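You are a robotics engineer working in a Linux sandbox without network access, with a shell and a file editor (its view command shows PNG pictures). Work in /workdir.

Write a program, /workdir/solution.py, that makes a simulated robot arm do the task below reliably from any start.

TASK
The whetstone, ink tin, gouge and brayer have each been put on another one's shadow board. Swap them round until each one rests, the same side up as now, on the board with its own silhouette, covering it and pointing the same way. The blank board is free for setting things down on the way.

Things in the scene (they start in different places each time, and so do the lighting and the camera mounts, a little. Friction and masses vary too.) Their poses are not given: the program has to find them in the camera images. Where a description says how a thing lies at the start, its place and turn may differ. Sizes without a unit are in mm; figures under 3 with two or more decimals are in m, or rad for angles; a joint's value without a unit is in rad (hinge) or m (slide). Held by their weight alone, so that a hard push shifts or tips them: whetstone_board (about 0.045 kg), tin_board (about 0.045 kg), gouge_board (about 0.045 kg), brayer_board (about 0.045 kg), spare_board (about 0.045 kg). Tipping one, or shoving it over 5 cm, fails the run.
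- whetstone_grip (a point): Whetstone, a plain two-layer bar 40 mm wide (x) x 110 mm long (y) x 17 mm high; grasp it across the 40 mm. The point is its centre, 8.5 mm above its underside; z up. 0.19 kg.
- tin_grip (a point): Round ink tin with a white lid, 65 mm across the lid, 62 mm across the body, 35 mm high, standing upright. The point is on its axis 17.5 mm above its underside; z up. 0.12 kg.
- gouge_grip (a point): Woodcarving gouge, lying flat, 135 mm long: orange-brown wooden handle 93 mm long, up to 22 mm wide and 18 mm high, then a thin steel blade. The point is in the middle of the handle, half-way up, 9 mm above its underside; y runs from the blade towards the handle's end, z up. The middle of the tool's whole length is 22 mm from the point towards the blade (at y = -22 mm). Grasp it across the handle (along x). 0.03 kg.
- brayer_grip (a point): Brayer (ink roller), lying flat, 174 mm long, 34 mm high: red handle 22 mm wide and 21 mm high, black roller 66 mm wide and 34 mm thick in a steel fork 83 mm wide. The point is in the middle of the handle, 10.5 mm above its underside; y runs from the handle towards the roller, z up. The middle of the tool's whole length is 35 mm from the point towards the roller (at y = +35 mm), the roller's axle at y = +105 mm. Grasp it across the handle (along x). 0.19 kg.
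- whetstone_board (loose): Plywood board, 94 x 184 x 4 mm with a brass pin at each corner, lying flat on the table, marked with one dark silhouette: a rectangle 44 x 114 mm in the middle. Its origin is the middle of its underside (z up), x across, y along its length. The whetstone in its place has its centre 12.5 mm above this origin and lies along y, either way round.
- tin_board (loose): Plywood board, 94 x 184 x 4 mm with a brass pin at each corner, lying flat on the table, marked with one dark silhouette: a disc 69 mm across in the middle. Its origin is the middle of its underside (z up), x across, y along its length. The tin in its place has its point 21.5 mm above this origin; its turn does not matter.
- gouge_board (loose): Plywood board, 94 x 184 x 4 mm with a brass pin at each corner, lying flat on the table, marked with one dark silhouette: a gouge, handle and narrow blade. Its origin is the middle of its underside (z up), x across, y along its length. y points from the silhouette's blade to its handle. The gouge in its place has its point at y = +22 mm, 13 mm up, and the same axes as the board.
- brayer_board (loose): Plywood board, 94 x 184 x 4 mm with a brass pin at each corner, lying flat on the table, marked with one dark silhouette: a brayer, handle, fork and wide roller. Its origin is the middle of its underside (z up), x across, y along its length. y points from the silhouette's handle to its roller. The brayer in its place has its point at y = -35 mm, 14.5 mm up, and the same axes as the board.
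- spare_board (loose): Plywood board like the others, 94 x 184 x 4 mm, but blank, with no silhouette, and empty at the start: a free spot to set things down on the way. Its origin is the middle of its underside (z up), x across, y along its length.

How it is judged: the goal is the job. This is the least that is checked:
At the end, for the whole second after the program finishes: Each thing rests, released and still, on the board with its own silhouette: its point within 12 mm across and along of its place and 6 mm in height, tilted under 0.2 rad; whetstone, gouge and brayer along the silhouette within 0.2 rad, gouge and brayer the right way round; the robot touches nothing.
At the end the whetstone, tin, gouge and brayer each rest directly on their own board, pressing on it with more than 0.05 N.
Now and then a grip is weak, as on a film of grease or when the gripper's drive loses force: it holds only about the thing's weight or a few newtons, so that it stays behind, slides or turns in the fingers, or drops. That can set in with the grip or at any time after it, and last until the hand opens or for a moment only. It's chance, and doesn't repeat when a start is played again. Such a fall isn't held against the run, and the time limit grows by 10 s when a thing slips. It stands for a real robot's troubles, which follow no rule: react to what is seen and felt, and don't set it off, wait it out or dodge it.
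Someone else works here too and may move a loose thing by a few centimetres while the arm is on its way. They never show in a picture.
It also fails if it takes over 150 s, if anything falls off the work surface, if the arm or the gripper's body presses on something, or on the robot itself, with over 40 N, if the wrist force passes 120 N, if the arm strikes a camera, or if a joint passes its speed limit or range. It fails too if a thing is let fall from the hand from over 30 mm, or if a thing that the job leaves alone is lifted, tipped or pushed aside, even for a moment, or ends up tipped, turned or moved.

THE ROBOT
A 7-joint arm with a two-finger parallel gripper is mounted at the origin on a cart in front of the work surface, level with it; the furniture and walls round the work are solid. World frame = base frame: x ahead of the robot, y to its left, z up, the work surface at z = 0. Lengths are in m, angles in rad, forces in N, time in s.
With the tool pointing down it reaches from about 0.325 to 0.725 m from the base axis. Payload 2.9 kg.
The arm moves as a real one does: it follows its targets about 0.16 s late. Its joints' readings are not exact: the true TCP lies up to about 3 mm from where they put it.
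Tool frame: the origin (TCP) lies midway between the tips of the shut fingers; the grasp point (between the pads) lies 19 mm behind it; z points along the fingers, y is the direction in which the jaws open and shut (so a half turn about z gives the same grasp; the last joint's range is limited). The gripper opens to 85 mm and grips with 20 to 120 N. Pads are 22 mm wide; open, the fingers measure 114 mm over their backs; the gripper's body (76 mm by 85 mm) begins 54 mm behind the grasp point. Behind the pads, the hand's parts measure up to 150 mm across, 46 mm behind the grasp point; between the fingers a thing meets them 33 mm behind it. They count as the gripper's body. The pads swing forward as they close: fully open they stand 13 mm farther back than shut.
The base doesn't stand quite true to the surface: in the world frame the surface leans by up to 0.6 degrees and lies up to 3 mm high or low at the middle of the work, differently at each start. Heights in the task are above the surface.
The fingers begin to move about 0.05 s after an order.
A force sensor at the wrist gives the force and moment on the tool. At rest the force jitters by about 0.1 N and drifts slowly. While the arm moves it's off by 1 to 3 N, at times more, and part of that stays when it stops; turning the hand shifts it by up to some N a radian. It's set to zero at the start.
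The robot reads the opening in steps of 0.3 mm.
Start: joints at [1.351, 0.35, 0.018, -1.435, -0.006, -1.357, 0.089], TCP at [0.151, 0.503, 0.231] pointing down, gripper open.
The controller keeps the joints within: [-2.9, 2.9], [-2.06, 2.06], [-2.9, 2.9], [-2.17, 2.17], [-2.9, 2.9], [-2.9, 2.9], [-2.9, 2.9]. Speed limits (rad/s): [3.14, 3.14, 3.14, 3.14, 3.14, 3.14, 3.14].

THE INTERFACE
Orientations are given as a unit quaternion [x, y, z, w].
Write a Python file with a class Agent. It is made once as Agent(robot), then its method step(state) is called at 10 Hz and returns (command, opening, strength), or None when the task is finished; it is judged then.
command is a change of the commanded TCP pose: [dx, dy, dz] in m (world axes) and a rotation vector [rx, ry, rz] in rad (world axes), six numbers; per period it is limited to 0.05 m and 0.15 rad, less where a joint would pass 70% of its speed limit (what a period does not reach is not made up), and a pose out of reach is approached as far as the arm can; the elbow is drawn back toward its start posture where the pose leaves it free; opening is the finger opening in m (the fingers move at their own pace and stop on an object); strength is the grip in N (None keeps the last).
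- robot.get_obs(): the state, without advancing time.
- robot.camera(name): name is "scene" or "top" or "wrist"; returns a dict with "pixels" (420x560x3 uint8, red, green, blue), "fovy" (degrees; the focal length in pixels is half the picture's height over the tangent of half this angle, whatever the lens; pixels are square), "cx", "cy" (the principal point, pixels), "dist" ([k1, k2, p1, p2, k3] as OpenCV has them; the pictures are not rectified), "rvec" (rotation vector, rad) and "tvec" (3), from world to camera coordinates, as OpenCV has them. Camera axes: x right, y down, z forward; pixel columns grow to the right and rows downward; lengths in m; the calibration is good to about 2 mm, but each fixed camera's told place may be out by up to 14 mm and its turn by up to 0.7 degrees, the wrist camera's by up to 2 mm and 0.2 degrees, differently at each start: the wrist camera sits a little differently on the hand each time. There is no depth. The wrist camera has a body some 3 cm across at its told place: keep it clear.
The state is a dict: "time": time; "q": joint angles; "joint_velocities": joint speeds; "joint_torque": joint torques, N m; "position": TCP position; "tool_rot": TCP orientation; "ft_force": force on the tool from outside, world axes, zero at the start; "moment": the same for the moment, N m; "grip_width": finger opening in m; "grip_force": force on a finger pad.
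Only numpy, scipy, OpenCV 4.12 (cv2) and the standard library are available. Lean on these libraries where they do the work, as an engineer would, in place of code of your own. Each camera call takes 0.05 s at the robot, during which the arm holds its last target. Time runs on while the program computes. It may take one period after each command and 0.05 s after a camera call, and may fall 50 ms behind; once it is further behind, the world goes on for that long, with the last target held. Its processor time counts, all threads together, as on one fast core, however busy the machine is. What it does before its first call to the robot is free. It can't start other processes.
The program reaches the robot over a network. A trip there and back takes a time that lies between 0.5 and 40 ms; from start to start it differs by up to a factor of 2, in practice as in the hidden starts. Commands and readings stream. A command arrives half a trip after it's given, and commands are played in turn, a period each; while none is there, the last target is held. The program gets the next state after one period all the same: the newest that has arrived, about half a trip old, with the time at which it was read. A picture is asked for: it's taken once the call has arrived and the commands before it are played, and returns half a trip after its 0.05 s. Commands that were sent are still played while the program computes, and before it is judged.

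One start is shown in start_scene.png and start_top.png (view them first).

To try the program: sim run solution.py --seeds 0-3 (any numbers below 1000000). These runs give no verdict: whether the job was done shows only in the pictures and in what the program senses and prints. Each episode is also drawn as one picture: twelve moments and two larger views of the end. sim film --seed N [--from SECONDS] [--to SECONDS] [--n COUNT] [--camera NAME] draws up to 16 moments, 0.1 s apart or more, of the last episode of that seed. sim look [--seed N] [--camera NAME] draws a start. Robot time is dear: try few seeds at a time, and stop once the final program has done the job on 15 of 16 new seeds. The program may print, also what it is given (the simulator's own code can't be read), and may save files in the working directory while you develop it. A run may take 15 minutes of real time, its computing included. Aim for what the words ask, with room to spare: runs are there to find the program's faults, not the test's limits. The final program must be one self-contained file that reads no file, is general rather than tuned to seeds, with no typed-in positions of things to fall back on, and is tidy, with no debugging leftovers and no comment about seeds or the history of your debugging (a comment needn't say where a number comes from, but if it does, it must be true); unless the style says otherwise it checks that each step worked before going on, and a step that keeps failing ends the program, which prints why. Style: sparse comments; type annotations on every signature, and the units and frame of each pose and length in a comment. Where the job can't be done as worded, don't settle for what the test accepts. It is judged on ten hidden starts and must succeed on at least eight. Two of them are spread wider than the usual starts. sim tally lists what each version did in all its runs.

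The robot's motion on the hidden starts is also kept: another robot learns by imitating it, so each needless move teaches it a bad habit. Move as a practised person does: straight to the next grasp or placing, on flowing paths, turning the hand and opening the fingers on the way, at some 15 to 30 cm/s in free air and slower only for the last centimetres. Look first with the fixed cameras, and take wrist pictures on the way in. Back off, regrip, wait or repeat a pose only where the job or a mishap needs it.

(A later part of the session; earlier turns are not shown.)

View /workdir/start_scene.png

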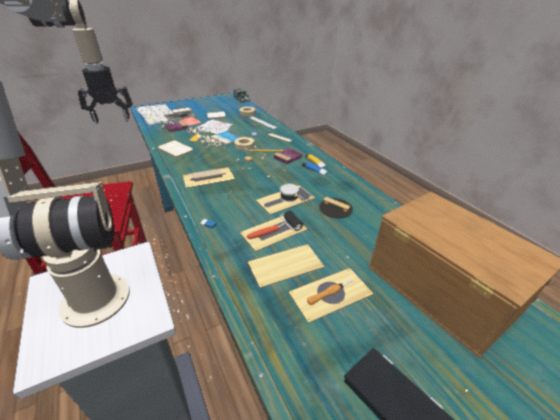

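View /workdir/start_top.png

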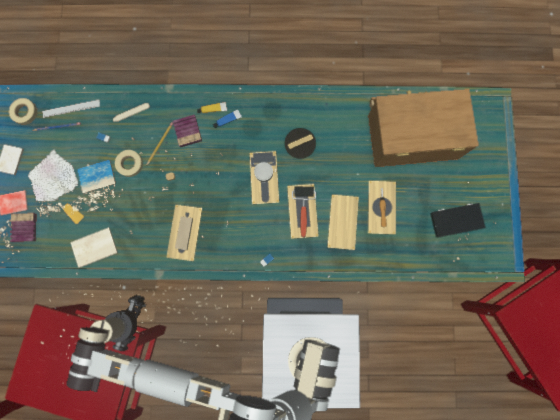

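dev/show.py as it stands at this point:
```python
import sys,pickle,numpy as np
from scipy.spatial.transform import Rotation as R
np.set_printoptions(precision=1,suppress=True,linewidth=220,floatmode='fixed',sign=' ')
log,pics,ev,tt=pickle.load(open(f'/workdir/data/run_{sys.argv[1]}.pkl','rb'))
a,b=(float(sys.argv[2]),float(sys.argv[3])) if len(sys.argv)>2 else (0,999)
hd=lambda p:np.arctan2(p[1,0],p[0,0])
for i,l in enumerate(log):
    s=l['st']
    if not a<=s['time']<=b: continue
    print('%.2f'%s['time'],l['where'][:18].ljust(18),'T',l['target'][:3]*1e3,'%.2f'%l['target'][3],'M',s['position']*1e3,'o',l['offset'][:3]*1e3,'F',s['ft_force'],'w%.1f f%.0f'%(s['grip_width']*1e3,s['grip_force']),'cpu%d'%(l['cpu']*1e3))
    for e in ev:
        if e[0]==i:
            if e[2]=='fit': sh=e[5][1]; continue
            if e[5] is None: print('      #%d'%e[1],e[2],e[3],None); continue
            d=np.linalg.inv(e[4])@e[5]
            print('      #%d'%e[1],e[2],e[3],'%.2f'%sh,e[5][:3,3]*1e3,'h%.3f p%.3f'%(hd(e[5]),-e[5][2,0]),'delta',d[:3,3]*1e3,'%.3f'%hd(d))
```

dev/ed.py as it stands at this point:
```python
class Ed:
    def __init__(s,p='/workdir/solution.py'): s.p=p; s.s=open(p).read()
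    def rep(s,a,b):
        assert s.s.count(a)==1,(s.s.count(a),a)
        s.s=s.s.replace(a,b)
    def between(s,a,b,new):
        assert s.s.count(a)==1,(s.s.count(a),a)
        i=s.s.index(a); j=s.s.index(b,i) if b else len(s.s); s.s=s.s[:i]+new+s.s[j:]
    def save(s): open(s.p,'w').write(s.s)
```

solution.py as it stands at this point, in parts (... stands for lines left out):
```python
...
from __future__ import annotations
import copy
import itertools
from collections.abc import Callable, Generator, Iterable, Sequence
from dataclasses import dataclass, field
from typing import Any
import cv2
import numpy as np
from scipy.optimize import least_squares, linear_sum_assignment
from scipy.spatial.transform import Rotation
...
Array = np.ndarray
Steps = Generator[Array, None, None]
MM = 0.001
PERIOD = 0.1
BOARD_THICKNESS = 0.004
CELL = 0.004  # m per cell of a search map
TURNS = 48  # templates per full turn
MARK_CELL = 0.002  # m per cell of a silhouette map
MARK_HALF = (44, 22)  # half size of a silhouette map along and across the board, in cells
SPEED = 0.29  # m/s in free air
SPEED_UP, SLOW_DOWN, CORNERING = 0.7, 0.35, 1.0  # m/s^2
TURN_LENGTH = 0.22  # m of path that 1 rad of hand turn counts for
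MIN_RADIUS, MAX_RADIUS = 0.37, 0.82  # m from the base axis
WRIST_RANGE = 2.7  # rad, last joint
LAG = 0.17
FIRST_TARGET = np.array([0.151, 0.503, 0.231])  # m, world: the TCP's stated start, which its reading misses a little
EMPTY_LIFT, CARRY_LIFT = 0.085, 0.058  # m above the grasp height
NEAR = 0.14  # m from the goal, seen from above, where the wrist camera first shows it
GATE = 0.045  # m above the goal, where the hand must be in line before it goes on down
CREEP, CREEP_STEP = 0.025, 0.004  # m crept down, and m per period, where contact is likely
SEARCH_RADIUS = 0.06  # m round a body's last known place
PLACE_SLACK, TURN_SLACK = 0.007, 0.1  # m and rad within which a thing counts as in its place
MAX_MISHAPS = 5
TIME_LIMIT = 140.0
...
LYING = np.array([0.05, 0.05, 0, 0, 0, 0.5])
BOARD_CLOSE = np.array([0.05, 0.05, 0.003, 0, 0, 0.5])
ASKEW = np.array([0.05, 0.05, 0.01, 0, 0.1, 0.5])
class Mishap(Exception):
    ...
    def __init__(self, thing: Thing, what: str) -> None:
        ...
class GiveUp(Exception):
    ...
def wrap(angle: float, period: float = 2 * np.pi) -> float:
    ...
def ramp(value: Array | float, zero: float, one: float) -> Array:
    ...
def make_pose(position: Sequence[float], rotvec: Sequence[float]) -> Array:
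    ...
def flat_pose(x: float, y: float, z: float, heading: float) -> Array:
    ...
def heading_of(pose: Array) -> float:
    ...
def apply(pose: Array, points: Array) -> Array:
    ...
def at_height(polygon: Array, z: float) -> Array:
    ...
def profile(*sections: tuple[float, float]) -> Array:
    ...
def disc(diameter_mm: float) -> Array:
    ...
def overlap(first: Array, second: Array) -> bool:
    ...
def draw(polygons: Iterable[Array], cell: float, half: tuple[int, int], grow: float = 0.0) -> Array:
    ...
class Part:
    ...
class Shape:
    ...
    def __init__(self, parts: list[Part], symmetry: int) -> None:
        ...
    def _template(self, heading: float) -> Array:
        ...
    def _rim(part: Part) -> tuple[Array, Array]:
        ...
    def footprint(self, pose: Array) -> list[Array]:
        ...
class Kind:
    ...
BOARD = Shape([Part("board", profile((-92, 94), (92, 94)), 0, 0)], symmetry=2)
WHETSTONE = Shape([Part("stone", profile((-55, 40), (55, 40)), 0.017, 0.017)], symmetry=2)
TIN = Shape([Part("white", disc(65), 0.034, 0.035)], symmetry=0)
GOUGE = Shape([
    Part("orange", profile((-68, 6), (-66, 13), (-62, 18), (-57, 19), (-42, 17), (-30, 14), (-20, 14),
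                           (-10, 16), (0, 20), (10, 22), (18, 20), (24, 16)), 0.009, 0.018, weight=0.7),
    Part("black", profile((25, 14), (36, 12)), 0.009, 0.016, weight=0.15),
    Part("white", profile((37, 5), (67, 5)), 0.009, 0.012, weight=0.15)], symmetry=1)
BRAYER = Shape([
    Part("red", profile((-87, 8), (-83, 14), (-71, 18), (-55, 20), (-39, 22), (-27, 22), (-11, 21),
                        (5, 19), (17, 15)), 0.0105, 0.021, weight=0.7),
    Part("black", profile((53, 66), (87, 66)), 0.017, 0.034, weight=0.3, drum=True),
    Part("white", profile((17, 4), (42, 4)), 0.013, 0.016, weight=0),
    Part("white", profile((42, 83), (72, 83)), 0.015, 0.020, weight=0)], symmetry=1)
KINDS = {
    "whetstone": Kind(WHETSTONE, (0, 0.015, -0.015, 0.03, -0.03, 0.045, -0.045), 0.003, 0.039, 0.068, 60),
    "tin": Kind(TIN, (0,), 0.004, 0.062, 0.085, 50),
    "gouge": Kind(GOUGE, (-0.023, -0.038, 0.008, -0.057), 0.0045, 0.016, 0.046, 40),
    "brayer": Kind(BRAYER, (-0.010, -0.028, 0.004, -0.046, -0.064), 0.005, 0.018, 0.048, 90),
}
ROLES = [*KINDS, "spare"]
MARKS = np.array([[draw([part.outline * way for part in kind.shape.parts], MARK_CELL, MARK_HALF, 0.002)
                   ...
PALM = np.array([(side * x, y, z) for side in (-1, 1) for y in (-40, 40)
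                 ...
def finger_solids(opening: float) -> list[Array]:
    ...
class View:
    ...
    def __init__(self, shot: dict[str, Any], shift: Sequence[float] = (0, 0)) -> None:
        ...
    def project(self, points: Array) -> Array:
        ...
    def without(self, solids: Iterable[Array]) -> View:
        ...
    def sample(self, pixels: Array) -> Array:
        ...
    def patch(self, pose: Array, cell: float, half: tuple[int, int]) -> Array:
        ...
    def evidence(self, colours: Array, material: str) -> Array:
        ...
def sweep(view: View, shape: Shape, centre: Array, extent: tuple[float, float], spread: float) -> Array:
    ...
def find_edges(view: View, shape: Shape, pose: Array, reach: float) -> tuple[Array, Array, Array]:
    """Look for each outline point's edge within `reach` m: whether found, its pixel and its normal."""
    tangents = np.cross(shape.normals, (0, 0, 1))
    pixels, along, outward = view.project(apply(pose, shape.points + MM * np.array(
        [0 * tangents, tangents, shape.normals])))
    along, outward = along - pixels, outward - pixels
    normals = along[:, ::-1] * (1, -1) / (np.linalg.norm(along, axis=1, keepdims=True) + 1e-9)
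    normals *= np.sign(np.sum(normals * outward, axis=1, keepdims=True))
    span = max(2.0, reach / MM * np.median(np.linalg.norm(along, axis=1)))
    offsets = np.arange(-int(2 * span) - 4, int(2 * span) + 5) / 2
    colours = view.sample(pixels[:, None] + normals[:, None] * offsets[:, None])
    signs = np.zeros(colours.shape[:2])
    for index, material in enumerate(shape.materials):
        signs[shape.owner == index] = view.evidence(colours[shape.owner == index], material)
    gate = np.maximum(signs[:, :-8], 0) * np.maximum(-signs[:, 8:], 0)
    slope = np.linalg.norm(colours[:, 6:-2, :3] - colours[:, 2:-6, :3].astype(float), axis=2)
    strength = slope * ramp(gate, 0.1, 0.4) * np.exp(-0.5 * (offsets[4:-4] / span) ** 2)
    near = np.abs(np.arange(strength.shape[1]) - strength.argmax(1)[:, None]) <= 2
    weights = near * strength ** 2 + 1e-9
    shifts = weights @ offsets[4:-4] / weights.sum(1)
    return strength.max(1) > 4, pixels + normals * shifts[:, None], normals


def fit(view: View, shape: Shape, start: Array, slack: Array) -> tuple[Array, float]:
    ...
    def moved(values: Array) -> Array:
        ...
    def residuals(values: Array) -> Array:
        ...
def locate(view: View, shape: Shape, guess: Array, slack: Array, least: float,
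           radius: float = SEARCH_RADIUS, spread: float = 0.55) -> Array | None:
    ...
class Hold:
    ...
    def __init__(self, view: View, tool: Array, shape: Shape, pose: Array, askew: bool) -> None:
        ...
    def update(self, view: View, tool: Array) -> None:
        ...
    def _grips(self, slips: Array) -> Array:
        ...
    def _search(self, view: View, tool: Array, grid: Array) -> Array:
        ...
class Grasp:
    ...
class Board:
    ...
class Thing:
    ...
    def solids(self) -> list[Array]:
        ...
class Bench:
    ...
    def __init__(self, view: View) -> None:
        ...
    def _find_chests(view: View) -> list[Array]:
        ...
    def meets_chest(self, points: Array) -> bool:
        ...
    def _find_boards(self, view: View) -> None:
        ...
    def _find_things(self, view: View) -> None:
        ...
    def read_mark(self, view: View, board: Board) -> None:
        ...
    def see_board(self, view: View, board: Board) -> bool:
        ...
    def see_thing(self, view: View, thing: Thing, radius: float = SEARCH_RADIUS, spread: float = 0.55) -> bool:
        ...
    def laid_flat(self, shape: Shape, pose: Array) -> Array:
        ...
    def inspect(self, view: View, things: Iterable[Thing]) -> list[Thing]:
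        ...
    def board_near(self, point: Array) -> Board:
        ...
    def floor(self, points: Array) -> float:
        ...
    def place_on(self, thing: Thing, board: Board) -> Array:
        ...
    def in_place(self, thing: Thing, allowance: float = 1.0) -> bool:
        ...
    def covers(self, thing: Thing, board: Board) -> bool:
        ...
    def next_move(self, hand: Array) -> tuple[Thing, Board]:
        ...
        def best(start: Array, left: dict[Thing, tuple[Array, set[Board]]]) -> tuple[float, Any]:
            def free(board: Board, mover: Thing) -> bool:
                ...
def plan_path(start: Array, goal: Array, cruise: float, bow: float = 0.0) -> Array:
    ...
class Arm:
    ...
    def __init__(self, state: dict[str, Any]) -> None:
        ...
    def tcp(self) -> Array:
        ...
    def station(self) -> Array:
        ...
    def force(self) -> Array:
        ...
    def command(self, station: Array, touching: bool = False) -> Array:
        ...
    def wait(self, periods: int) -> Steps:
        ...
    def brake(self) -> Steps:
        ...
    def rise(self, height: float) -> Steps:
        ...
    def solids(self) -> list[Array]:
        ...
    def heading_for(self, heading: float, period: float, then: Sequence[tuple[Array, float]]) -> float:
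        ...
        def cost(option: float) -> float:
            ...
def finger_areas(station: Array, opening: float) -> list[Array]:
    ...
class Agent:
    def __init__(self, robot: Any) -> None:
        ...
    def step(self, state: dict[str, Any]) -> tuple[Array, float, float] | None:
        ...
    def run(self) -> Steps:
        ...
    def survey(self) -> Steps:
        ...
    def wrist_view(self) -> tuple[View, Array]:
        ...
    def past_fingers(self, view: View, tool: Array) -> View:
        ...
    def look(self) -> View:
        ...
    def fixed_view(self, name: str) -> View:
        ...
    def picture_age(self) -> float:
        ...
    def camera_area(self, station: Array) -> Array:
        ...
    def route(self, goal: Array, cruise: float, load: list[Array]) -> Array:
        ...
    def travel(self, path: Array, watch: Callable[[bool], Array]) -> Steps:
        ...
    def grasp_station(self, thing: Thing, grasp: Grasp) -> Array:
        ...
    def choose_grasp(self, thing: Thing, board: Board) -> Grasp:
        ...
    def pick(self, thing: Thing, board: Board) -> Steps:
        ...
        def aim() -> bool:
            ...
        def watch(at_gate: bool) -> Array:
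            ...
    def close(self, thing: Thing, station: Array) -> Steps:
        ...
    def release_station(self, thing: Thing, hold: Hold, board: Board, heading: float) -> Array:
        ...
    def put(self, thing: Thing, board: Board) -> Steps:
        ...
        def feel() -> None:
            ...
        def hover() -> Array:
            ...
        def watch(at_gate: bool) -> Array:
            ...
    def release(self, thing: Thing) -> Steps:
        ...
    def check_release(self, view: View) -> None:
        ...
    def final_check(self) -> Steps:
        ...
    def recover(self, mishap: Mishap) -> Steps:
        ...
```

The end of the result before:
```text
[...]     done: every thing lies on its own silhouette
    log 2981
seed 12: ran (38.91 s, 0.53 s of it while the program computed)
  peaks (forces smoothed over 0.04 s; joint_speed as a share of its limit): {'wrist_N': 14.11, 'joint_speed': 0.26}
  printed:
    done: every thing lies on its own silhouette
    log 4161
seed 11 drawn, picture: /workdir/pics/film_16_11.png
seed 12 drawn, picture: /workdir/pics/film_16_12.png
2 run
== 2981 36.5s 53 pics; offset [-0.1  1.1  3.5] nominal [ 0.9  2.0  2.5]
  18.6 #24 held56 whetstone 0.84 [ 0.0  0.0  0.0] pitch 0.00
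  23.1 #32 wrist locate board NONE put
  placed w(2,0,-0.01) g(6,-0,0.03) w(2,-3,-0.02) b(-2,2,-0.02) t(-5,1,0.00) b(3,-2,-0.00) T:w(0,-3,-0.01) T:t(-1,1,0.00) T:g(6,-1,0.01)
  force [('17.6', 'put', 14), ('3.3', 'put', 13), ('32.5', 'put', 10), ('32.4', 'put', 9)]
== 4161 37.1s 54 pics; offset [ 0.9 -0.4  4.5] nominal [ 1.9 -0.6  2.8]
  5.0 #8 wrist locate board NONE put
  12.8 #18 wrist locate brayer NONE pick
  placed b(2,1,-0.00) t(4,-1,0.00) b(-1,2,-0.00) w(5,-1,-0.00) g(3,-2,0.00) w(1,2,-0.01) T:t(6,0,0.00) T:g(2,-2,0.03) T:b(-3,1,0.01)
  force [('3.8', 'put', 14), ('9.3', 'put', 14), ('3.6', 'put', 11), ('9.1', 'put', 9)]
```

```bash
cd /workdir; cat > dev/err.py <<'E'
import sys,pickle,numpy as np
sys.path.insert(0,'/workdir')
import solution as S
np.set_printoptions(precision=1,suppress=True,linewidth=220,floatmode='fixed',sign=' ')
for tag in sys.argv[1:]:
    log,pics,ev,tt=pickle.load(open(f'/workdir/data/run_{tag}.pkl','rb'))
    rel=[i for i in range(1,len(log)) if 'release' in log[i]['where'] and 'release' not in log[i-1]['where']]
    for i in rel:
        b0=[e for e in ev if e[0]<i and e[2]=='locate' and e[3]=='board' and e[5] is not None][-1]
        aft=[e for e in ev if e[0]>i and e[2]=='locate' and e[5] is not None][:2]
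        if len(aft)<2: continue
        b1,t1=aft
        h=[e for e in ev if e[0]<i and e[2].startswith('held')][-1]
        c=pics[h[1]][2]; cam=np.linalg.inv(S.make_pose(np.ravel(c['tvec']),c['rvec'])); grip=np.linalg.inv(cam@tt)@h[5]
        st=log[i+1]['st']; tcp=S.make_pose(st['position'],S.Rotation.from_quat(st['tool_rot']).as_rotvec())
        pred=tcp@grip
        print(tag,'%.1f'%st['time'],t1[3][:5].ljust(5),'total',(t1[5]-b1[5])[:2,3]*1e3,'arm',(st['position']-log[i]['target'][:3])*1e3,'board before-after',(b0[5]-b1[5])[:3,3]*1e3,'thing after-pred',(t1[5]-pred)[:3,3]*1e3,'lookdist %.0f'%(1e3*np.linalg.norm(pics[b0[1]][3]['position'][:2]-b0[5][:2,3])))
E
python3 dev/err.py 2981 4161 2276 5087 7332 5217 4699 3233; python3 dev/show.py 2981 8 13.5 | cut -c1-170
```

```text
2981 7.2 whets total [ 1.9 -0.2] arm [ 2.1  0.3 -0.4] board before-after [-0.7 -0.5  3.4] thing after-pred [ 0.6 -0.0 -2.6] lookdist 55
2981 13.0 gouge total [ 5.6 -0.5] arm [ 5.7 -2.0 -0.3] board before-after [-0.1  1.3  3.2] thing after-pred [-0.1  0.3 -2.6] lookdist 45
2981 19.4 whets total [ 1.1 -3.0] arm [ 0.1  0.1 -1.0] board before-after [ 0.8  0.2  2.9] thing after-pred [ 0.3 -3.4 -2.8] lookdist 44
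2981 24.1 braye total [-1.2  2.2] arm [ 1.5  0.8 -0.3] board before-after [-1.7  2.0  5.1] thing after-pred [-1.0 -0.7 -4.6] lookdist 101
2981 29.6 tin   total [-5.0  1.9] arm [-0.8  1.0 -0.3] board before-after [-0.9 -0.3  2.6] thing after-pred [-3.2  1.2 -1.8] lookdist 48
2981 35.6 braye total [ 3.4 -2.0] arm [ 2.8 -4.0 -0.4] board before-after [ 1.4  2.0  1.5] thing after-pred [-0.7  0.2 -1.0] lookdist 49
4161 5.9 braye total [ 2.4  0.3] arm [ 2.0 -1.1 -0.1] board before-after [ 0.8  1.3  1.1] thing after-pred [-0.4  0.2 -1.2] lookdist 112
4161 11.7 tin   total [ 3.9 -1.4] arm [ 2.7 -1.2 -0.6] board before-after [ 0.7  0.1  0.5] thing after-pred [ 0.6 -0.3 -0.2] lookdist 39
4161 17.3 braye total [-0.8  1.9] arm [ 0.1  1.2 -0.8] board before-after [-0.9  0.2 -0.6] thing after-pred [ 0.0  0.6  0.5] lookdist 52
4161 22.2 whets total [ 4.5 -1.1] arm [ 3.7 -1.8  0.0] board before-after [ 0.5  0.6  0.2] thing after-pred [ 0.3  0.1  0.2] lookdist 42
4161 29.5 gouge total [ 2.6 -2.2] arm [ 1.8 -2.3 -0.4] board before-after [ 0.7  0.0  0.7] thing after-pred [ 0.1  0.2  0.2] lookdist 51
4161 36.2 whets total [ 1.3  2.0] arm [ 1.6  1.2 -1.2] board before-after [-0.8 -0.1  0.1] thing after-pred [ 0.5  0.9  0.3] lookdist 47
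2276 5.9 braye total [-1.9  3.6] arm [-0.8  3.5 -0.2] board before-after [-0.7 -0.1 -1.1] thing after-pred [-0.4  0.1  0.4] lookdist 46
2276 10.3 whets total [ 1.4  1.7] arm [ 1.1  1.4 -0.1] board before-after [ 0.6  0.1  0.7] thing after-pred [-0.3  0.2 -1.1] lookdist 40
2276 14.8 braye total [ 2.6 -4.1] arm [ 1.1 -1.2 -0.0] board before-after [ 2.3 -2.5  4.3] thing after-pred [-0.8 -0.4 -4.1] lookdist 115
2276 19.6 gouge total [ 2.1  1.9] arm [ 1.3  1.5 -0.4] board before-after [ 0.6 -0.3  0.8] thing after-pred [ 0.2  0.6 -0.6] lookdist 49
2276 24.4 tin   total [ 0.5 -0.8] arm [-0.5 -1.0 -0.2] board before-after [ 1.1  0.1  0.8] thing after-pred [ 0.1  0.1 -0.3] lookdist 47
2276 29.2 gouge total [-0.8  2.4] arm [ 0.7  1.8 -0.5] board before-after [-0.9 -0.1 -1.2] thing after-pred [-0.5  0.7  1.0] lookdist 51
5087 7.8 gouge total [ 2.9  0.4] arm [ 3.0  0.4 -0.7] board before-after [-0.2  0.2 -0.3] thing after-pred [ 0.1 -0.0  1.1] lookdist 50
5087 13.7 whets total [ 0.1  1.6] arm [ 0.1  1.1 -0.6] board before-after [ 0.6  0.3 -0.9] thing after-pred [-0.5  0.2 -0.0] lookdist 37
5087 21.8 gouge total [ 3.1  1.3] arm [ 2.7  0.4 -0.3] board before-after [ 0.6  0.4  0.0] thing after-pred [-0.2  0.5  0.3] lookdist 52
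5087 27.6 tin   total [ 0.9  0.6] arm [ 1.8  0.3 -2.1] board before-after [-0.4  0.2 -0.9] thing after-pred [-0.5  0.1  2.0] lookdist 49
5087 32.6 braye total [ 1.6 -2.4] arm [ 0.6 -0.9 -0.9] board before-after [ 2.0 -1.5  3.1] thing after-pred [-1.0  0.0 -3.0] lookdist 124
5087 38.3 tin   total [ 2.8 -0.3] arm [ 1.6 -0.1 -0.3] board before-after [ 0.5 -0.4 -0.5] thing after-pred [ 0.7  0.2  0.6] lookdist 39
7332 6.9 tin   total [ 1.0  0.3] arm [ 1.2  0.2 -0.6] board before-after [-0.4  0.1 -0.5] thing after-pred [ 0.2 -0.1  0.9] lookdist 43
7332 12.2 braye total [ 2.8  1.4] arm [ 1.8  0.8  0.2] board before-after [ 1.6  0.4 -0.1] thing after-pred [-0.6  0.1 -0.5] lookdist 50
7332 17.8 tin   total [ 0.7 -0.5] arm [-0.1 -0.5 -0.2] board before-after [ 0.6  0.0  1.0] thing after-pred [ 0.2 -0.0 -0.3] lookdist 44
7332 22.4 whets total [ 2.1  4.3] arm [ 2.5  3.4 -0.8] board before-after [-0.4  0.3 -0.7] thing after-pred [ 0.0  0.5  0.4] lookdist 38
7332 27.8 gouge total [ 0.9 -2.3] arm [ 0.3 -1.8 -0.4] board before-after [ 0.4 -0.1  0.7] thing after-pred [ 0.3 -0.4  0.1] lookdist 46
7332 32.5 whets total [ 0.7  0.8] arm [ 1.3  0.5 -0.4] board before-after [-0.6 -0.1 -0.9] thing after-pred [-0.0  0.4  1.1] lookdist 38
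5217 6.5 braye total [ 1.5 -0.5] arm [ 1.9 -0.1 -0.2] board before-after [-0.4 -0.8 -0.7] thing after-pred [ 0.1  0.3  1.3] lookdist 44
5217 11.3 whets total [ 0.6  1.3] arm [ 0.4 -0.5 -0.1] board before-after [ 0.5  1.2 -0.9] thing after-pred [-0.2  0.6  1.2] lookdist 42
5217 16.4 braye total [ 1.0  0.2] arm [-0.4 -0.5 -0.1] board before-after [ 1.9  0.1  0.9] thing after-pred [-0.5  0.6 -0.6] lookdist 103
5217 21.0 tin   total [ 0.1  0.4] arm [ 0.3  1.1 -0.4] board before-after [-0.6 -0.6 -0.7] thing after-pred [ 0.4 -0.0  1.3] lookdist 35
5217 26.5 gouge total [ 2.7  1.2] arm [ 1.8  0.1 -0.3] board before-after [ 0.9  0.7 -1.0] thing after-pred [-0.1  0.3  1.2] lookdist 48
5217 31.3 tin   total [ 0.3  0.3] arm [ 0.6  0.7 -0.3] board before-after [-1.1 -0.4 -0.7] thing after-pred [ 0.8  0.0  1.2] lookdist 50
4699 5.9 tin   total [ 4.3  1.7] arm [ 3.5  0.9  0.4] board before-after [ 0.8  0.7 -1.3] thing after-pred [ 0.0  0.2  0.1] lookdist 45
4699 13.3 braye total [ 1.7  1.2] arm [ 0.7 -0.1 -2.5] board before-after [ 0.4  0.6  1.5] thing after-pred [ 1.0  0.8  0.5] lookdist 48
4699 18.1 whets total [ 1.4 -0.6] arm [ 1.8 -0.4 -0.3] board before-after [-0.5 -0.7  0.2] thing after-pred [ 0.2  0.5 -0.0] lookdist 49
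4699 22.5 gouge total [ 0.4  1.7] arm [ 0.0 -0.0 -0.1] board before-after [ 0.9  0.8 -0.8] thing after-pred [-0.4  0.9  1.3] lookdist 40
4699 28.5 tin   total [-1.0 -0.1] arm [ 0.1  0.1 -0.5] board before-after [-0.8 -0.5 -0.3] thing after-pred [-0.2  0.3  0.7] lookdist 54
4699 33.9 gouge total [ 0.1 -2.1] arm [-0.3 -2.2 -0.0] board before-after [ 0.2 -0.2 -0.6] thing after-pred [ 0.3  0.4  0.5] lookdist 23
3233 6.7 tin   total [ 1.2 -0.5] arm [ 2.1 -0.4 -1.0] board before-after [-0.4 -0.2 -1.5] thing after-pred [-0.6  0.1  1.3] lookdist 40
3233 12.0 braye total [ 0.8  1.5] arm [ 0.3  0.7  0.0] board before-after [ 0.7  0.6  0.7] thing after-pred [-0.2  0.2 -0.4] lookdist 62
3233 18.4 tin   total [ 2.3  1.4] arm [ 1.3  1.2  0.1] board before-after [ 0.7  0.0  0.1] thing after-pred [ 0.4  0.2 -0.1] lookdist 52
3233 23.0 gouge total [-0.4 -1.5] arm [ 1.1 -1.6 -0.5] board before-after [-0.5 -0.2 -2.3] thing after-pred [-1.0  0.3  1.5] lookdist 45
3233 31.0 whets total [ 0.7 -0.0] arm [ 0.9 -1.0 -0.7] board before-after [ 0.3  0.7 -0.9] thing after-pred [-0.5  0.3  0.4] lookdist 48
3233 35.8 gouge total [ 2.4 -2.1] arm [ 2.4 -1.7  0.1] board before-after [-0.1 -0.8 -0.3] thing after-pred [ 0.1  0.3 -0.7] lookdist 64
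8.07 pick               T [ 433.2 -184.9   93.1] -0.19 M [ 420.9 -251.6   88.1] o [-0.6  2.4  3.4] F [-0.7 -0.9  0.3] w46.0 f0 cpu104
      #10 locate board 0.74 [ 474.6 -125.5    3.3] h-0.145 p-0.000 delta [ 2.3 -1.7 -0.7] -0.016
      #10 locate gouge 0.84 [ 472.6 -124.6    3.3] h-0.202 p-0.000 delta [ 0.3 -0.7  0.0] 0.000
8.22 pick               T [ 439.9 -159.7   89.2] -0.20 M [ 430.7 -215.8   92.8] o [-0.5  2.4  3.4] F [ 0.7  1.1  0.8] w46.0 f0 cpu0
8.32 pick               T [ 445.1 -139.6   79.3] -0.20 M [ 434.1 -195.6   93.1] o [-0.4  2.4  3.4] F [-0.1 -0.6  0.0] w46.0 f0 cpu0
8.43 pick               T [ 448.4 -126.8   64.2] -0.20 M [ 438.9 -175.3   90.4] o [-0.4  2.4  3.4] F [-1.3 -0.9  0.8] w46.0 f0 cpu1
8.53 pick               T [ 449.6 -120.5   47.6] -0.21 M [ 445.4 -152.4   84.7] o [-0.3  2.4  3.3] F [-0.4 -0.4 -0.3] w46.0 f0 cpu83
      #11 locate board 0.80 [ 473.3 -123.6    3.1] h-0.141 p-0.000 delta [-1.6  1.7 -0.3] 0.004
      #11 locate gouge 0.71 [ 471.7 -122.6    3.1] h-0.224 p-0.000 delta [-1.3  1.8  0.0] -0.022
8.68 pick               T [ 449.6 -118.5   33.2] -0.22 M [ 451.7 -130.1   71.2] o [-0.1  2.4  3.4] F [-0.2 -0.4  1.2] w46.0 f0 cpu0
8.78 pick               T [ 448.8 -118.4   20.3] -0.22 M [ 452.2 -123.6   57.6] o [ 0.1  2.3  3.4] F [-0.0  0.3  0.5] w46.0 f0 cpu113
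      #12 locate board 0.77 [ 472.7 -124.4   -2.4] h-0.143 p-0.000 delta [-0.4 -0.8 -5.5] -0.002
      #12 locate gouge 0.98 [ 469.9 -123.8   -2.4] h-0.213 p-0.000 delta [-1.5 -1.6  0.0] 0.011
8.93 pick               T [ 448.2 -118.5   10.6] -0.22 M [ 452.1 -119.8   39.5] o [ 0.3  2.2  3.4] F [-0.0 -0.5  1.1] w46.0 f0 cpu0
9.03 pick               T [ 447.7 -118.7    5.1] -0.21 M [ 450.9 -119.0   27.7] o [ 0.5  2.2  3.5] F [-0.5 -0.9  0.1] w46.0 f0 cpu0
9.12 pick               T [ 447.5 -118.8    2.3] -0.21 M [ 449.6 -118.1   16.9] o [ 0.6  2.2  3.5] F [-0.6 -0.8 -0.0] w46.0 f0 cpu0
9.22 pick/close         T [ 447.4 -118.9    2.1] -0.21 M [ 448.4 -118.4    9.2] o [ 0.7  2.3  3.5] F [-0.1 -0.4  0.3] w46.0 f0 cpu1
9.32 pick/close         T [ 447.4 -118.9    3.3] -0.21 M [ 447.7 -118.8    4.6] o [ 0.7  2.3  3.5] F [-0.1  0.4 -0.0] w40.1 f0 cpu0
9.43 pick/close         T [ 447.4 -118.9    3.3] -0.21 M [ 447.3 -119.6    2.7] o [ 0.7  2.3  3.5] F [-0.4  0.3  0.0] w25.2 f0 cpu0
9.53 put                T [ 447.4 -118.9    6.8] -0.21 M [ 447.1 -120.1    2.6] o [ 0.6  2.0  3.6] F [-0.1  0.4  2.9] w13.7 f39 cpu58
      #13 locate gouge 0.80 [ 469.1 -125.4   -2.4] h-0.202 p-0.000 delta [-0.4 -1.7  0.0] 0.010
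9.68 put                T [ 447.4 -118.9   17.2] -0.21 M [ 447.1 -120.1    2.6] o [ 0.6  1.8  3.5] F [-0.3  0.1  5.3] w13.7 f39 cpu0
9.78 put                T [ 447.1 -116.5   33.6] -0.21 M [ 446.3 -119.8    2.9] o [ 0.4  1.7  3.2] F [ 0.3  0.4 -1.0] w13.7 f39 cpu0
9.88 put                T [ 446.0 -105.3   47.4] -0.21 M [ 442.6 -119.4    9.1] o [-0.4  1.7  3.1] F [-0.5  0.1 -0.7] w13.7 f39 cpu0
9.97 put                T [443.8 -83.8  56.7] -0.20 M [ 442.4 -116.8   22.5] o [-0.8  1.8  3.1] F [ 0.2  0.2 -0.1] w13.7 f39 cpu22
      #14 held82 gouge 1.00 [ 464.4 -122.3   17.2] h-0.210 p0.011 delta [-0.0 -0.0  0.0] 0.000
10.12 put                T [441.0 -55.6  60.4] -0.19 M [ 445.5 -106.3   41.1] o [-0.9  1.8  3.1] F [ 0.1 -0.8  0.1] w13.7 f39 cpu0
10.22 put                T [438.1 -26.9  60.6] -0.18 M [447.5 -92.0  51.7] o [-0.6  1.8  3.1] F [ 0.3 -1.2  0.0] w13.7 f39 cpu1
10.32 put                T [ 435.2    1.8   60.6] -0.17 M [447.3 -69.0  58.1] o [-0.4  1.8  3.1] F [ 0.0 -0.5 -0.2] w13.7 f39 cpu0
10.43 put                T [ 432.3   30.5   60.6] -0.16 M [444.7 -41.8  60.6] o [-0.2  1.8  3.1] F [ 0.1  0.1  0.2] w13.7 f39 cpu0
10.53 put                T [ 429.4   59.2   60.6] -0.15 M [441.2 -13.4  61.6] o [-0.1  1.8  3.1] F [ 1.1  0.4 -0.6] w13.7 f39 cpu1
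10.62 put                T [ 426.4   88.0   60.6] -0.14 M [ 437.5   15.2   61.9] o [-0.0  1.8  3.1] F [-0.7 -0.5  0.3] w13.7 f39 cpu1
10.72 put                T [ 423.5  116.7   60.6] -0.13 M [ 434.5   43.9   61.9] o [ 0.0  1.8  3.2] F [-0.6 -0.3 -1.0] w13.7 f39 cpu0
10.82 put                T [ 420.6  145.4   60.6] -0.13 M [ 431.5   72.6   61.9] o [ 0.1  1.8  3.2] F [-0.1  0.3  0.2] w13.7 f39 cpu1
10.93 put                T [ 417.7  174.1   60.6] -0.12 M [ 426.9  100.8   61.5] o [ 0.2  1.8  3.3] F [-0.5 -0.2 -0.8] w13.7 f39 cpu0
11.03 put                T [ 414.8  202.8   60.6] -0.11 M [ 422.9  129.0   62.6] o [ 0.2  1.8  3.3] F [ 0.4  0.1 -0.6] w13.7 f39 cpu0
11.12 put                T [ 411.9  231.6   60.6] -0.10 M [ 420.2  157.6   63.0] o [ 0.2  1.9  3.4] F [-0.5 -0.2 -0.6] w13.7 f39 cpu0
11.22 put                T [ 409.0  260.3   60.6] -0.09 M [ 417.3  186.2   63.1] o [ 0.2  1.9  3.5] F [-0.7 -0.2  0.3] w13.7 f39 cpu0
11.32 put                T [ 406.1  289.0   60.6] -0.08 M [ 414.5  214.8   63.2] o [ 0.2  1.9  3.6] F [ 0.4  0.2 -0.2] w13.7 f39 cpu0
11.43 put                T [ 403.2  317.7   60.6] -0.07 M [ 411.6  243.4   63.2] o [ 0.2  1.9  3.7] F [-1.5 -0.4 -0.6] w13.7 f39 cpu1
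11.53 put                T [ 400.3  346.5   60.6] -0.06 M [ 408.8  272.1   63.2] o [ 0.2  1.9  3.7] F [-0.9 -0.0 -0.8] w13.7 f39 cpu0
11.62 put                T [ 397.4  375.2   60.6] -0.05 M [ 405.9  300.8   63.2] o [ 0.3  1.9  3.8] F [-0.2  0.1  0.1] w13.7 f39 cpu0
11.72 put                T [ 394.5  403.7   60.6] -0.04 M [ 403.0  329.5   63.2] o [ 0.3  1.9  3.9] F [ 0.7  0.0 -0.4] w13.7 f39 cpu0
11.82 put                T [ 391.9  429.4   60.5] -0.03 M [ 400.2  358.2   63.2] o [ 0.3  1.9  4.0] F [ 0.6 -0.7 -0.0] w13.7 f39 cpu79
      #15 held82 gouge 1.00 [ 422.7  356.3   58.2] h-0.055 p-0.002 delta [ 0.0  0.0  0.0] -0.000
      #15 locate board 0.76 [ 410.2  473.2    1.1] h-0.008 p-0.000 delta [ 0.2 -0.6  6.2] -0.001
11.97 put                T [ 389.8  450.8   56.3] -0.02 M [ 394.2  397.4   63.1] o [ 0.3  1.9  4.1] F [-0.6  0.9 -0.3] w13.7 f39 cpu0
12.07 put                T [ 388.0  466.0   46.7] -0.02 M [ 390.5  420.2   62.6] o [ 0.2  1.9  4.2] F [ 0.4  0.4  0.5] w13.7 f39 cpu66
      #16 held82 gouge 1.00 [ 413.2  418.8   57.6] h-0.027 p-0.003 delta [ 0.0 -0.0  0.0] -0.000
      #16 locate board 0.50 [ 409.2  472.9    0.9] h-0.007 p-0.000 delta [-0.9 -0.3 -0.1] 0.001
12.23 put                T [ 387.0  472.9   33.5] -0.02 M [ 387.6  448.0   58.8] o [ 0.1  1.9  4.2] F [-0.3  0.1  0.5] w13.7 f39 cpu0
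12.33 put                T [ 386.7  473.9   21.7] -0.02 M [ 386.8  460.2   51.4] o [-0.1  1.8  4.3] F [-0.1  0.3  0.2] w13.7 f39 cpu1
12.43 put                T [ 386.6  473.9   13.1] -0.02 M [ 385.7  467.8   39.5] o [-0.2  1.8  4.3] F [-0.3  0.6 -0.3] w13.7 f39 cpu0
12.53 put                T [ 386.6  473.9    8.3] -0.02 M [ 385.2  472.4   27.2] o [-0.4  1.8  4.3] F [-0.9 -0.7  0.0] w13.7 f39 cpu0
12.63 put                T [ 386.6  473.8    6.0] -0.02 M [ 385.3  474.6   17.4] o [-0.6  1.8  4.3] F [-0.4  0.1 -0.6] w13.7 f39 cpu0
12.73 put                T [ 386.6  473.9    5.5] -0.02 M [ 387.2  474.7   11.3] o [-0.6  1.8  4.3] F [-0.1 -0.0 -0.7] w13.7 f39 cpu0
12.83 put                T [ 386.6  473.9    5.5] -0.02 M [ 389.2  474.2    7.8] o [-0.6  1.8  4.3] F [-0.2  0.1 -0.3] w13.7 f39 cpu1
12.93 put/release        T [ 386.6  473.9    5.7] -0.02 M [ 391.1  473.1    6.2] o [-0.6  1.8  4.3] F [-0.4  0.2 -0.3] w13.7 f39 cpu1
13.03 pick               T [ 386.6  473.9    9.1] -0.02 M [ 392.3  471.8    5.4] o [ 0.6  1.4  4.2] F [-0.2 -0.1  0.1] w19.6 f0 cpu18
13.13 pick               T [ 386.6  473.9   19.3] -0.02 M [ 391.1  472.3    5.2] o [ 1.2  1.2  4.2] F [-0.4  0.1  0.5] w34.5 f0 cpu0
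13.23 pick               T [ 386.6  473.7   36.2] -0.02 M [ 388.3  473.5    5.2] o [ 1.3  1.2  4.0] F [-0.3  0.6  0.3] w45.7 f0 cpu0
13.33 pick               T [ 386.7  468.5   57.6] -0.02 M [ 384.6  471.4    8.9] o [ 0.9  0.9  3.9] F [-0.2  0.0 -1.3] w46.0 f0 cpu0
13.43 pick               T [ 387.1  455.6   74.0] -0.02 M [ 384.1  471.5   23.8] o [ 0.7  0.7  3.9] F [ 0.5  0.5 -0.8] w46.0 f0 cpu1
```

```bash
cd /workdir; cat > dev/t_res.py <<'E'
import sys;sys.path.insert(0,'.')
import solution as S, numpy as np, cv2, pickle
np.set_printoptions(precision=1,suppress=True,linewidth=200)
log,pics,ev,tt=pickle.load(open(f'data/run_{sys.argv[1]}.pkl','rb'))
out=[]
for k in map(int,sys.argv[2].split(',')):
    c=pics[k][2]; c['pixels']=cv2.imdecode(c['pixels'],1); v=S.View(c)
    e=[e for e in ev if e[1]==k and e[2]=='locate' and e[3]=='board'][0]
    f,ed,n=S.find_edges(v,S.BOARD,e[5],.004); u=v.project(S.apply(e[5],S.BOARD.points)); r=((ed-u)*n).sum(1)
    print(k,e[5][:3,3]*1e3,pics[k][3]['position']*1e3,pics[k][3]['joint_velocities'])
    for nm,d in(('+x',(1,0)),('-x',(-1,0)),('+y',(0,1)),('-y',(0,-1))): print('   ',nm,r[f&(S.BOARD.normals[:,:2]@d>.9)])
    im=c['pixels'][...,::-1].copy()
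    for p in ed[f]: im[int(p[1]+.5),int(p[0]+.5)]=(255,0,255)
    out.append(cv2.resize(im[:380,100:460],None,fx=1.7,fy=1.7))
cv2.imwrite('m.png',np.vstack([np.hstack(out[i:i+3]) for i in range(0,len(out),3)]))
E
python3 dev/t_res.py 2981 10,11,12,15,16,17
```

View /workdir/m.png

```text
10 [ 474.6 -125.5    3.3] [ 424.  -239.6   90.5] [ 0.5 -0.2  0.1 -0.2 -0.1 -0.   0.5]
    +x [-1.4 -0.5 -0.8 -0.5 -0.8 -0.6 -0.6 -0.8 -0.9 -0.9 -0.9 -0.9 -1.  -0.7]
    -x [-2.5 -2.5 -2.5 -2.5 -2.2 -2.5 -2.8 -2.5 -2.4 -2.5 -2.4 -2.2 -2.7 -2.5 -2.5]
    +y [1.1 1.5 1.4 1.3 1.7 1.5 1.7 1.7 0.8 1.1 1.3 1.5 1.  1.1 1.  0.8 0.9 1.2 0.6 0.  1.  0.9 0.8 0.8]
    -y [1.  1.3 1.4 0.2 0.1 0.5 0.9 0.6 0.1 0.2 0.6 0.8 0.7 0.2 1.  0.7 0.7 0.3 0.2 0.6 0.2 0.5 0.1 0.3 0.3 0.1 0.2 0.  0.2]
11 [ 473.3 -123.6    3.1] [ 449.1 -141.3   80.7] [ 0.3  0.1  0.2 -0.2  0.   0.3  0.3]
    +x [-0.9 -0.3 -0.1 -0.  -0.  -0.1 -0.  -0.  -0.  -0.2 -0.  -0.1 -0.4 -0.  -0. ]
    -x [-3.5 -3.5 -3.5 -3.2 -3.4 -3.5 -3.5 -3.4 -3.1]
    +y [ 0.3  0.1  0.2  0.3  0.2  0.2  0.1  0.3  0.6  0.3 -0.4  0.5  0.3  0.1  0.2  0.5  0.   0.3  0.1  0.1  0.3  0.   0.3 -0.  -0.  -0.   0.1  0.3]
    -y [ 0.3  0.2  0.2 -0.  -0.5 -0.   0.1  0.3 -0.1 -0.1 -0.2  0.   0.1 -0.9 -1.1  0.1 -0.   0.1  0.1  0.4  0.3  0.3  0.   0.   0.3  0.3  0.3  0.1  0.2]
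12 [ 472.7 -124.4   -2.4] [ 452.3 -121.6   50.8] [ 0.1  0.2  0.  -0.1  0.   0.3  0.1]
    +x [0.3 0.1 0.1 0.4 0.  0.1 0.  0.3 0.  0.  0.1 0.1 0.1 0.  0.1]
    -x [ 0.  -0.1  0.2  0.2  0.4  0.3  0.4  0.3  0.6  0.5  0.5  0.4]
    +y [-0.4 -0.1 -0.3 -0.2 -0.4 -0.1 -0.3 -0.2 -0.2 -0.1 -0.4 -0.2 -0.3 -0.1 -0.  -0.3 -0.1 -0.3 -0.1 -0.  -0.3 -0.1]
    -y [-0.4 -0.4 -0.4 -0.5 -0.3 -0.3 -0.2 -0.  -0.5 -0.4  0.  -0.1 -0.  -0.3 -0.4 -0.3 -0.5 -0.5 -0.1 -0.5 -0.  -0.3 -0.1 -0.1]
15 [410.2 473.2   1.1] [398.7 372.6  63.2] [ 0.3  0.3  0.1  0.5 -0.1 -0.1  0.3]
    +x [ 0.3 -0.   0.   0.   0.  -0.   0.   0.   0.1  0.1  0.1  0.1 -0.   0.3 -0.3]
    -x [-3.6 -3.7 -3.6 -3.6 -3.6 -3.9 -3.9 -3.9 -4. ]
    +y [-0.9  0.4 -0.   0.6  0.4  0.4  0.1  0.1 -0.1  0.   0.1  0.1  0.1  0.2  0.1  0.2  0.1  0.   0.2  0.2  0.   0.3  0.2  0.   0.4  0.3  0.5 -0.1]
    -y [1.4 1.  1.  1.3 1.3 1.4 1.5 1.4 1.4 1.3 1.7 0.5 0.3 1.8 0.2 1.7 2.1 1.6 1.7 1.8 1.2 0.9 1.4 1.7 1.  1.6 1.9 0.3]
16 [409.2 472.9   0.9] [389.7 432.4  61.5] [ 0.2  0.3  0.1  0.4 -0.1 -0.1  0.2]
    +x [-0.2 -0.  -0.3 -0.1  0.3 -0.   0.  -0.   0.   0.3  0.  -0.   0.1  0.   0. ]
    -x [-4.5 -4.1 -4.1 -4.2 -4.2]
    +y [ 0.3 -0.  -0.  -0.   0.2  0.   0.   0.2  0.1 -0.2 -0.2  0.   0.  -0.2 -0.1 -0.4 -0.  -0.   0.4  0.3 -0.  -0.4  0.2 -0.  -0.4  0.4 -0.  -0.  -0.5]
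    -y [-0.5  0.1]
17 [409.3 471.6  -2.2] [384.3 468.2  53.1] [-0.  -0.3 -0.   0.   0.1 -0.3 -0.1]
    +x [0.3 0.1 0.2 0.1 0.1 0.1 0.1 0.  0.1 0.1 0.4 0.4 0.1 0.1 0.4]
    -x [0.9 0.9 0.9 1.  0.7 0.9 0.7 1.1 0.7 0.6 0.7]
    +y [-0.5 -0.5 -0.5 -0.5 -0.2 -0.2 -0.2 -0.1 -0.1 -0.1 -0.1 -0.2 -0.1 -0.1 -0.1 -0.1 -0.1 -0.1 -0.1 -0.1 -0.1 -0.  -0. ]
    -y [-0.5 -0.2 -0.3 -0.1 -0.5 -0.5 -0.5 -0.5  0.1 -0.6 -0.1 -0.4 -0.4 -0.1 -0.5 -0.5 -0.5 -0.4 -0.5 -0.6 -0.5 -0.4 -0.5]
```

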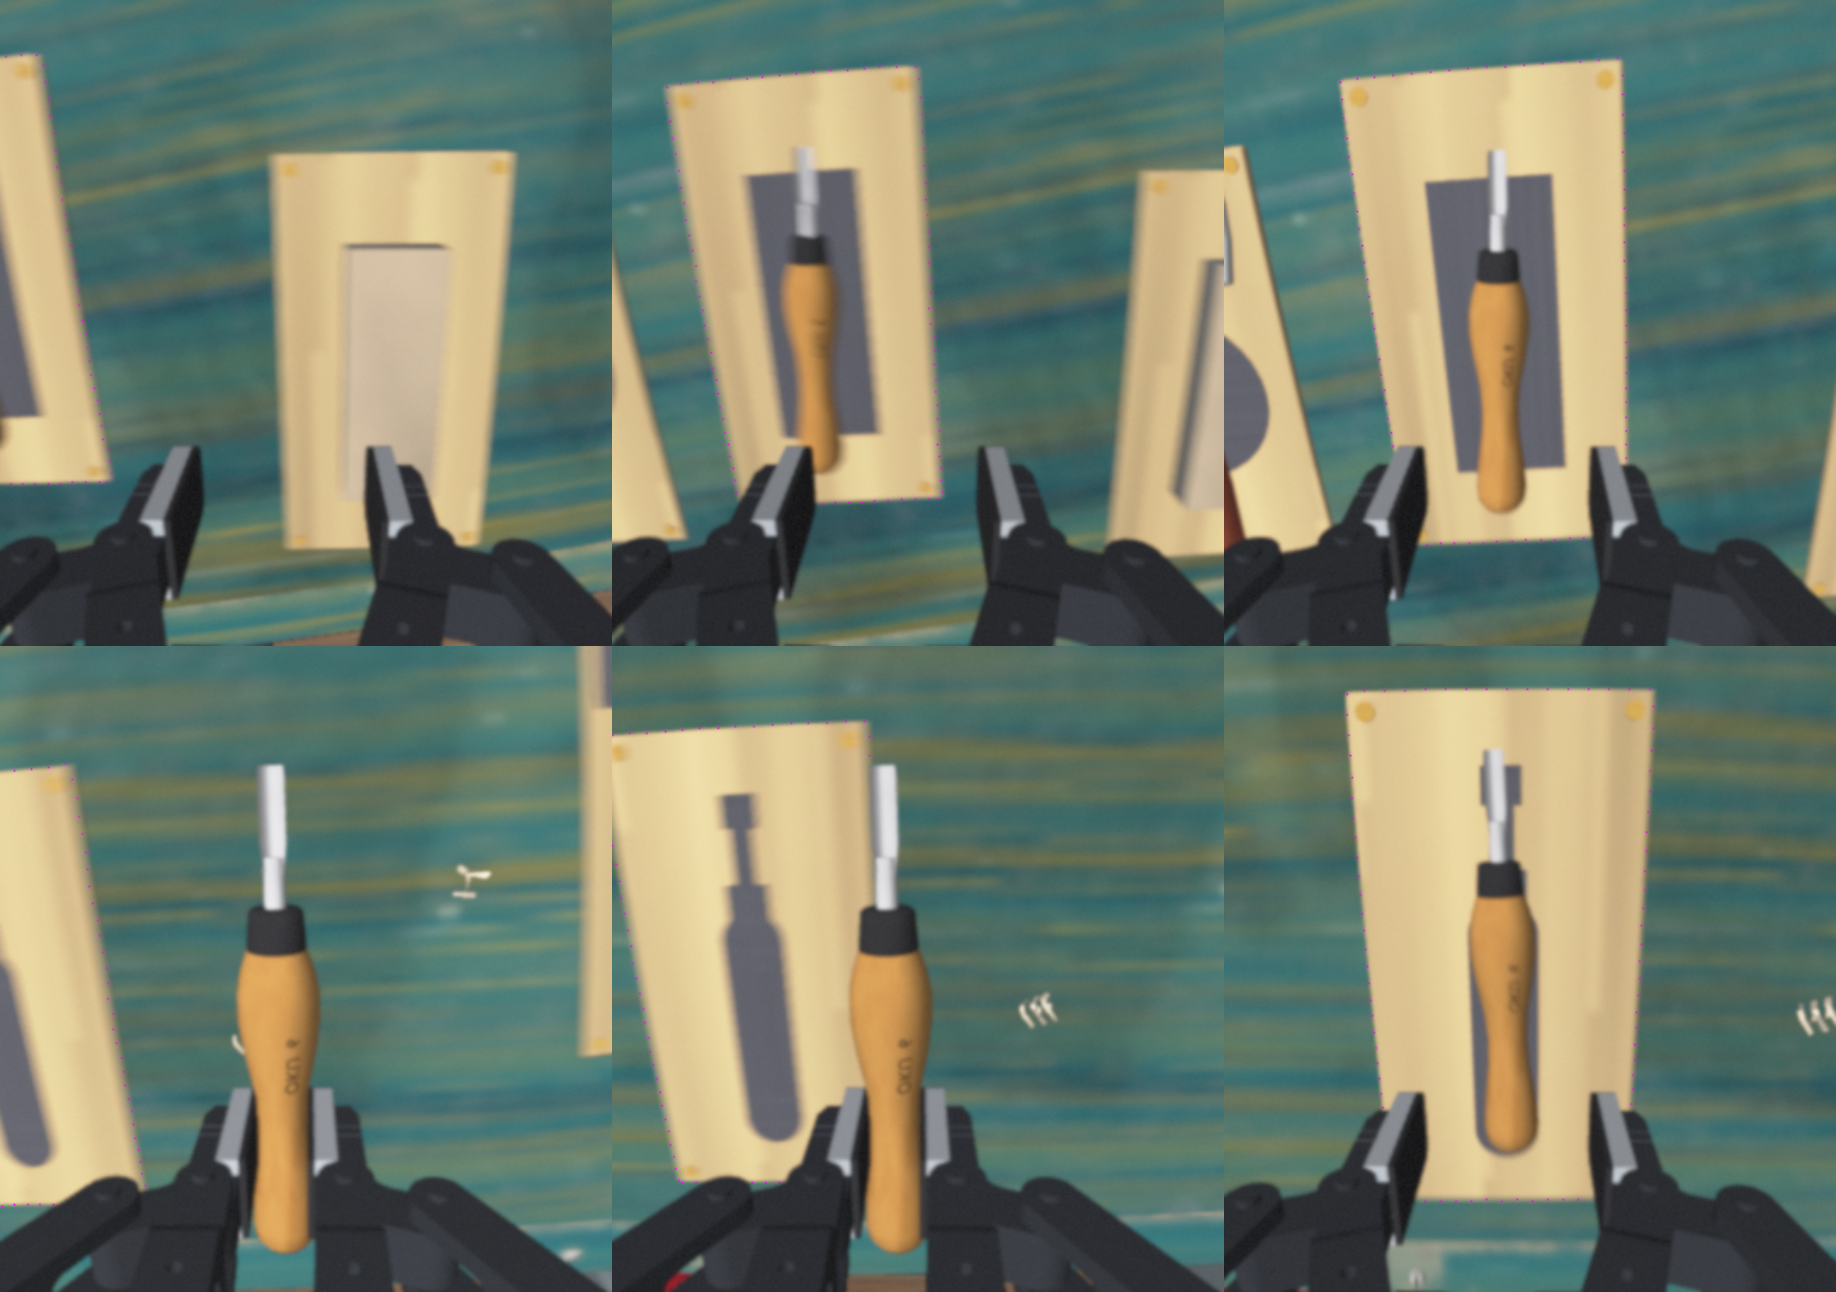

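```bash
cd /workdir; cat > dev/t_replay.py <<'E'
import sys;sys.path.insert(0,'.')
import solution as S, numpy as np, cv2, pickle
np.set_printoptions(precision=1,suppress=True,linewidth=200)
rows=[];trow=[];miss=[]
for tag in sys.argv[1:]:
    log,pics,ev,tt=pickle.load(open(f'data/run_{tag}.pkl','rb'))
    res=[]
    for e in ev:
        if e[2]!='locate' or e[3]!='board' or pics[e[1]][1]!='wrist': continue
        c=dict(pics[e[1]][2]); o=pics[e[1]][3]
        if c['pixels'].ndim!=3: c['pixels']=cv2.imdecode(c['pixels'],1)
        v=S.View(c); tool=v.pose@tt
        v=v.without([S.apply(tool,s) for s in [S.PALM]+S.finger_solids(o['grip_width'])])
        h=[x for x in ev if x[1]==e[1] and x[2].startswith('held')]
        if h: v=v.without(S.KINDS[h[0][3]].shape.footprint(h[0][5]))
        p=S.locate(v,S.BOARD,e[4],S.BOARD_CLOSE,.2)
        d=np.linalg.norm(tool[:2,3]-e[4][:2,3])
        if p is None: miss.append((tag,e[1],int(d*1e3),h and h[0][3])); continue
        res.append((p[:3,3],d,bool(h),e[1]))
    r0=[]
    for p,d,h,k in res:
        ref=[q for q,dd,hh,kk in res if dd<.035 and not hh and np.linalg.norm(q[:2]-p[:2])<.02 and kk!=k]
        if ref: r0.append([*(p-np.median(ref,0))*1e3,d*1e3,h])
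    r0=np.array(r0); rows+=list(r0); print(tag,'zmax near',r0[r0[:,3]<70,2].min().round(1),r0[r0[:,3]<70,2].max().round(1))
r=np.array(rows)
for h in(0,1):
  for lo,hi in((0,35),(35,70),(70,200)):
    k=r[(r[:,4]==h)&(r[:,3]>=lo)&(r[:,3]<hi),:3]
    if len(k): print('held',h,lo,hi,len(k),'mean',k.mean(0),'sd',k.std(0),'max',abs(k).max(0))
print(miss)
E
T="2981 4161 2276 5087 7332 5217 4699 3233"; python3 dev/t_replay.py $T
python3 - <<'E'
import sys;sys.path.insert(0,'dev')
from ed import Ed
e=Ed()
e.between("    offsets = np.arange(-int(2 * span)","def fit(",'''    offsets = np.arange(-int(2 * span) - 10, int(2 * span) + 11) / 2
    colours = view.sample(pixels[:, None] + normals[:, None] * offsets[:, None])
    signs = np.zeros(colours.shape[:2])
    for index, material in enumerate(shape.materials):
        signs[shape.owner == index] = view.evidence(colours[shape.owner == index], material)
    offsets, rows = offsets[4:-4], np.arange(len(pixels))
    gate = np.maximum(signs[:, :-8], 0) * np.maximum(-signs[:, 8:], 0) * (np.abs(offsets) <= span)
    steps = (colours[:, 6:-2, :3] - colours[:, 2:-6, :3].astype(float)) * (signs[:, 2:-6] * signs[:, 6:-2] != np.inf)[..., None]
    steps *= (np.minimum(colours[:, 6:-2, 3:], colours[:, 2:-6, 3:]) == 255)
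    strength = np.linalg.norm(steps, axis=2) * ramp(gate, 0.1, 0.4) * np.exp(-0.5 * (offsets / span) ** 2)
    peak = strength.argmax(1)
    # An edge blurred by motion is a ramp some pixels long: take the middle of all of it.
    slope = np.einsum("psc,pc->ps", steps, steps[rows, peak])
    steep = slope > 0.4 * slope[rows, peak, None]
    runs = np.cumsum(~steep, axis=1)
    weights = slope * (steep & (runs == runs[rows, peak, None])) + 1e-9
    return strength[rows, peak] > 4, pixels + normals * (weights @ offsets / weights.sum(1))[:, None], normals


'''.replace(" * (signs[:, 2:-6] * signs[:, 6:-2] != np.inf)[..., None]","").replace("steps = (colours[:, 6:-2, :3] - colours[:, 2:-6, :3].astype(float))","steps = colours[:, 6:-2, :3] - colours[:, 2:-6, :3].astype(float)").replace("steps *= (np.minimum(colours[:, 6:-2, 3:], colours[:, 2:-6, 3:]) == 255)","steps *= np.minimum(colours[:, 6:-2, 3:], colours[:, 2:-6, 3:]) == 255"))
e.save()
E
python3 dev/t_replay.py $T
```

```text
2981 zmax near -3.6 5.5
4161 zmax near -0.5 0.6
2276 zmax near -1.1 0.8
5087 zmax near -1.0 0.7
7332 zmax near -1.0 0.8
5217 zmax near -1.1 1.1
4699 zmax near -1.0 2.0
3233 zmax near -2.1 0.4
held 0 0 35 87 mean [-0.  0.  0.] sd [1.  0.9 1.2] max [4.4 4.7 4.5]
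held 0 35 70 29 mean [-0.1  0.2  0.5] sd [0.5 0.5 1.4] max [1.1 1.4 5.2]
held 0 70 200 44 mean [-0.1  0.1  0.9] sd [1.4 1.  2.7] max [3.2 3.  9.8]
held 1 0 35 2 mean [-0.2 -0.8 -0.7] sd [0.2 0.3 0.1] max [0.4 1.1 0.7]
held 1 35 70 40 mean [-0.  -0.   0.2] sd [0.7 0.5 1.7] max [1.6 1.9 5.5]
held 1 70 200 49 mean [ 0.3 -0.1  1.4] sd [1.7 1.2 2.4] max [ 3.8  3.1 10.1]
[('2981', 32, 55, 'brayer'), ('4161', 8, 42, 'brayer'), ('2276', 21, 140, 'brayer'), ('2276', 23, 47, 'brayer'), ('2276', 35, 145, 'tin'), ('5087', 47, 52, 'brayer'), ('7332', 24, 145, 'tin'), ('5217', 23, 132, 'brayer'), ('5217', 25, 42, 'brayer'), ('3233', 19, 34, 'brayer')]
2981 zmax near -3.3 3.6
4161 zmax near -0.5 0.6
2276 zmax near -1.1 2.5
5087 zmax near -1.3 0.7
7332 zmax near -1.0 0.7
5217 zmax near -1.3 1.0
4699 zmax near -1.1 1.0
3233 zmax near -2.3 0.7
held 0 0 35 87 mean [-0.  0.  0.] sd [0.9 1.  1.1] max [4.3 4.7 3.6]
held 0 35 70 29 mean [-0.   0.2  0.1] sd [0.5 0.6 0.6] max [1.2 1.9 2. ]
held 0 70 200 44 mean [-0.1  0.1  0.2] sd [1.5 1.  1.5] max [3.2 3.3 3.9]
held 1 0 35 2 mean [-0.1 -0.7 -0.6] sd [0.1 0.2 0.1] max [0.2 1.  0.7]
held 1 35 70 40 mean [ 0.  -0.  -0.2] sd [0.7 0.8 1. ] max [1.6 2.2 2.5]
held 1 70 200 49 mean [ 0.2 -0.1  0.8] sd [1.6 1.1 1.6] max [3.3 3.4 4.7]
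[('2981', 32, 55, 'brayer'), ('4161', 8, 42, 'brayer'), ('2276', 21, 140, 'brayer'), ('2276', 23, 47, 'brayer'), ('2276', 35, 145, 'tin'), ('5087', 47, 52, 'brayer'), ('7332', 24, 145, 'tin'), ('5217', 23, 132, 'brayer'), ('5217', 25, 42, 'brayer')]
```

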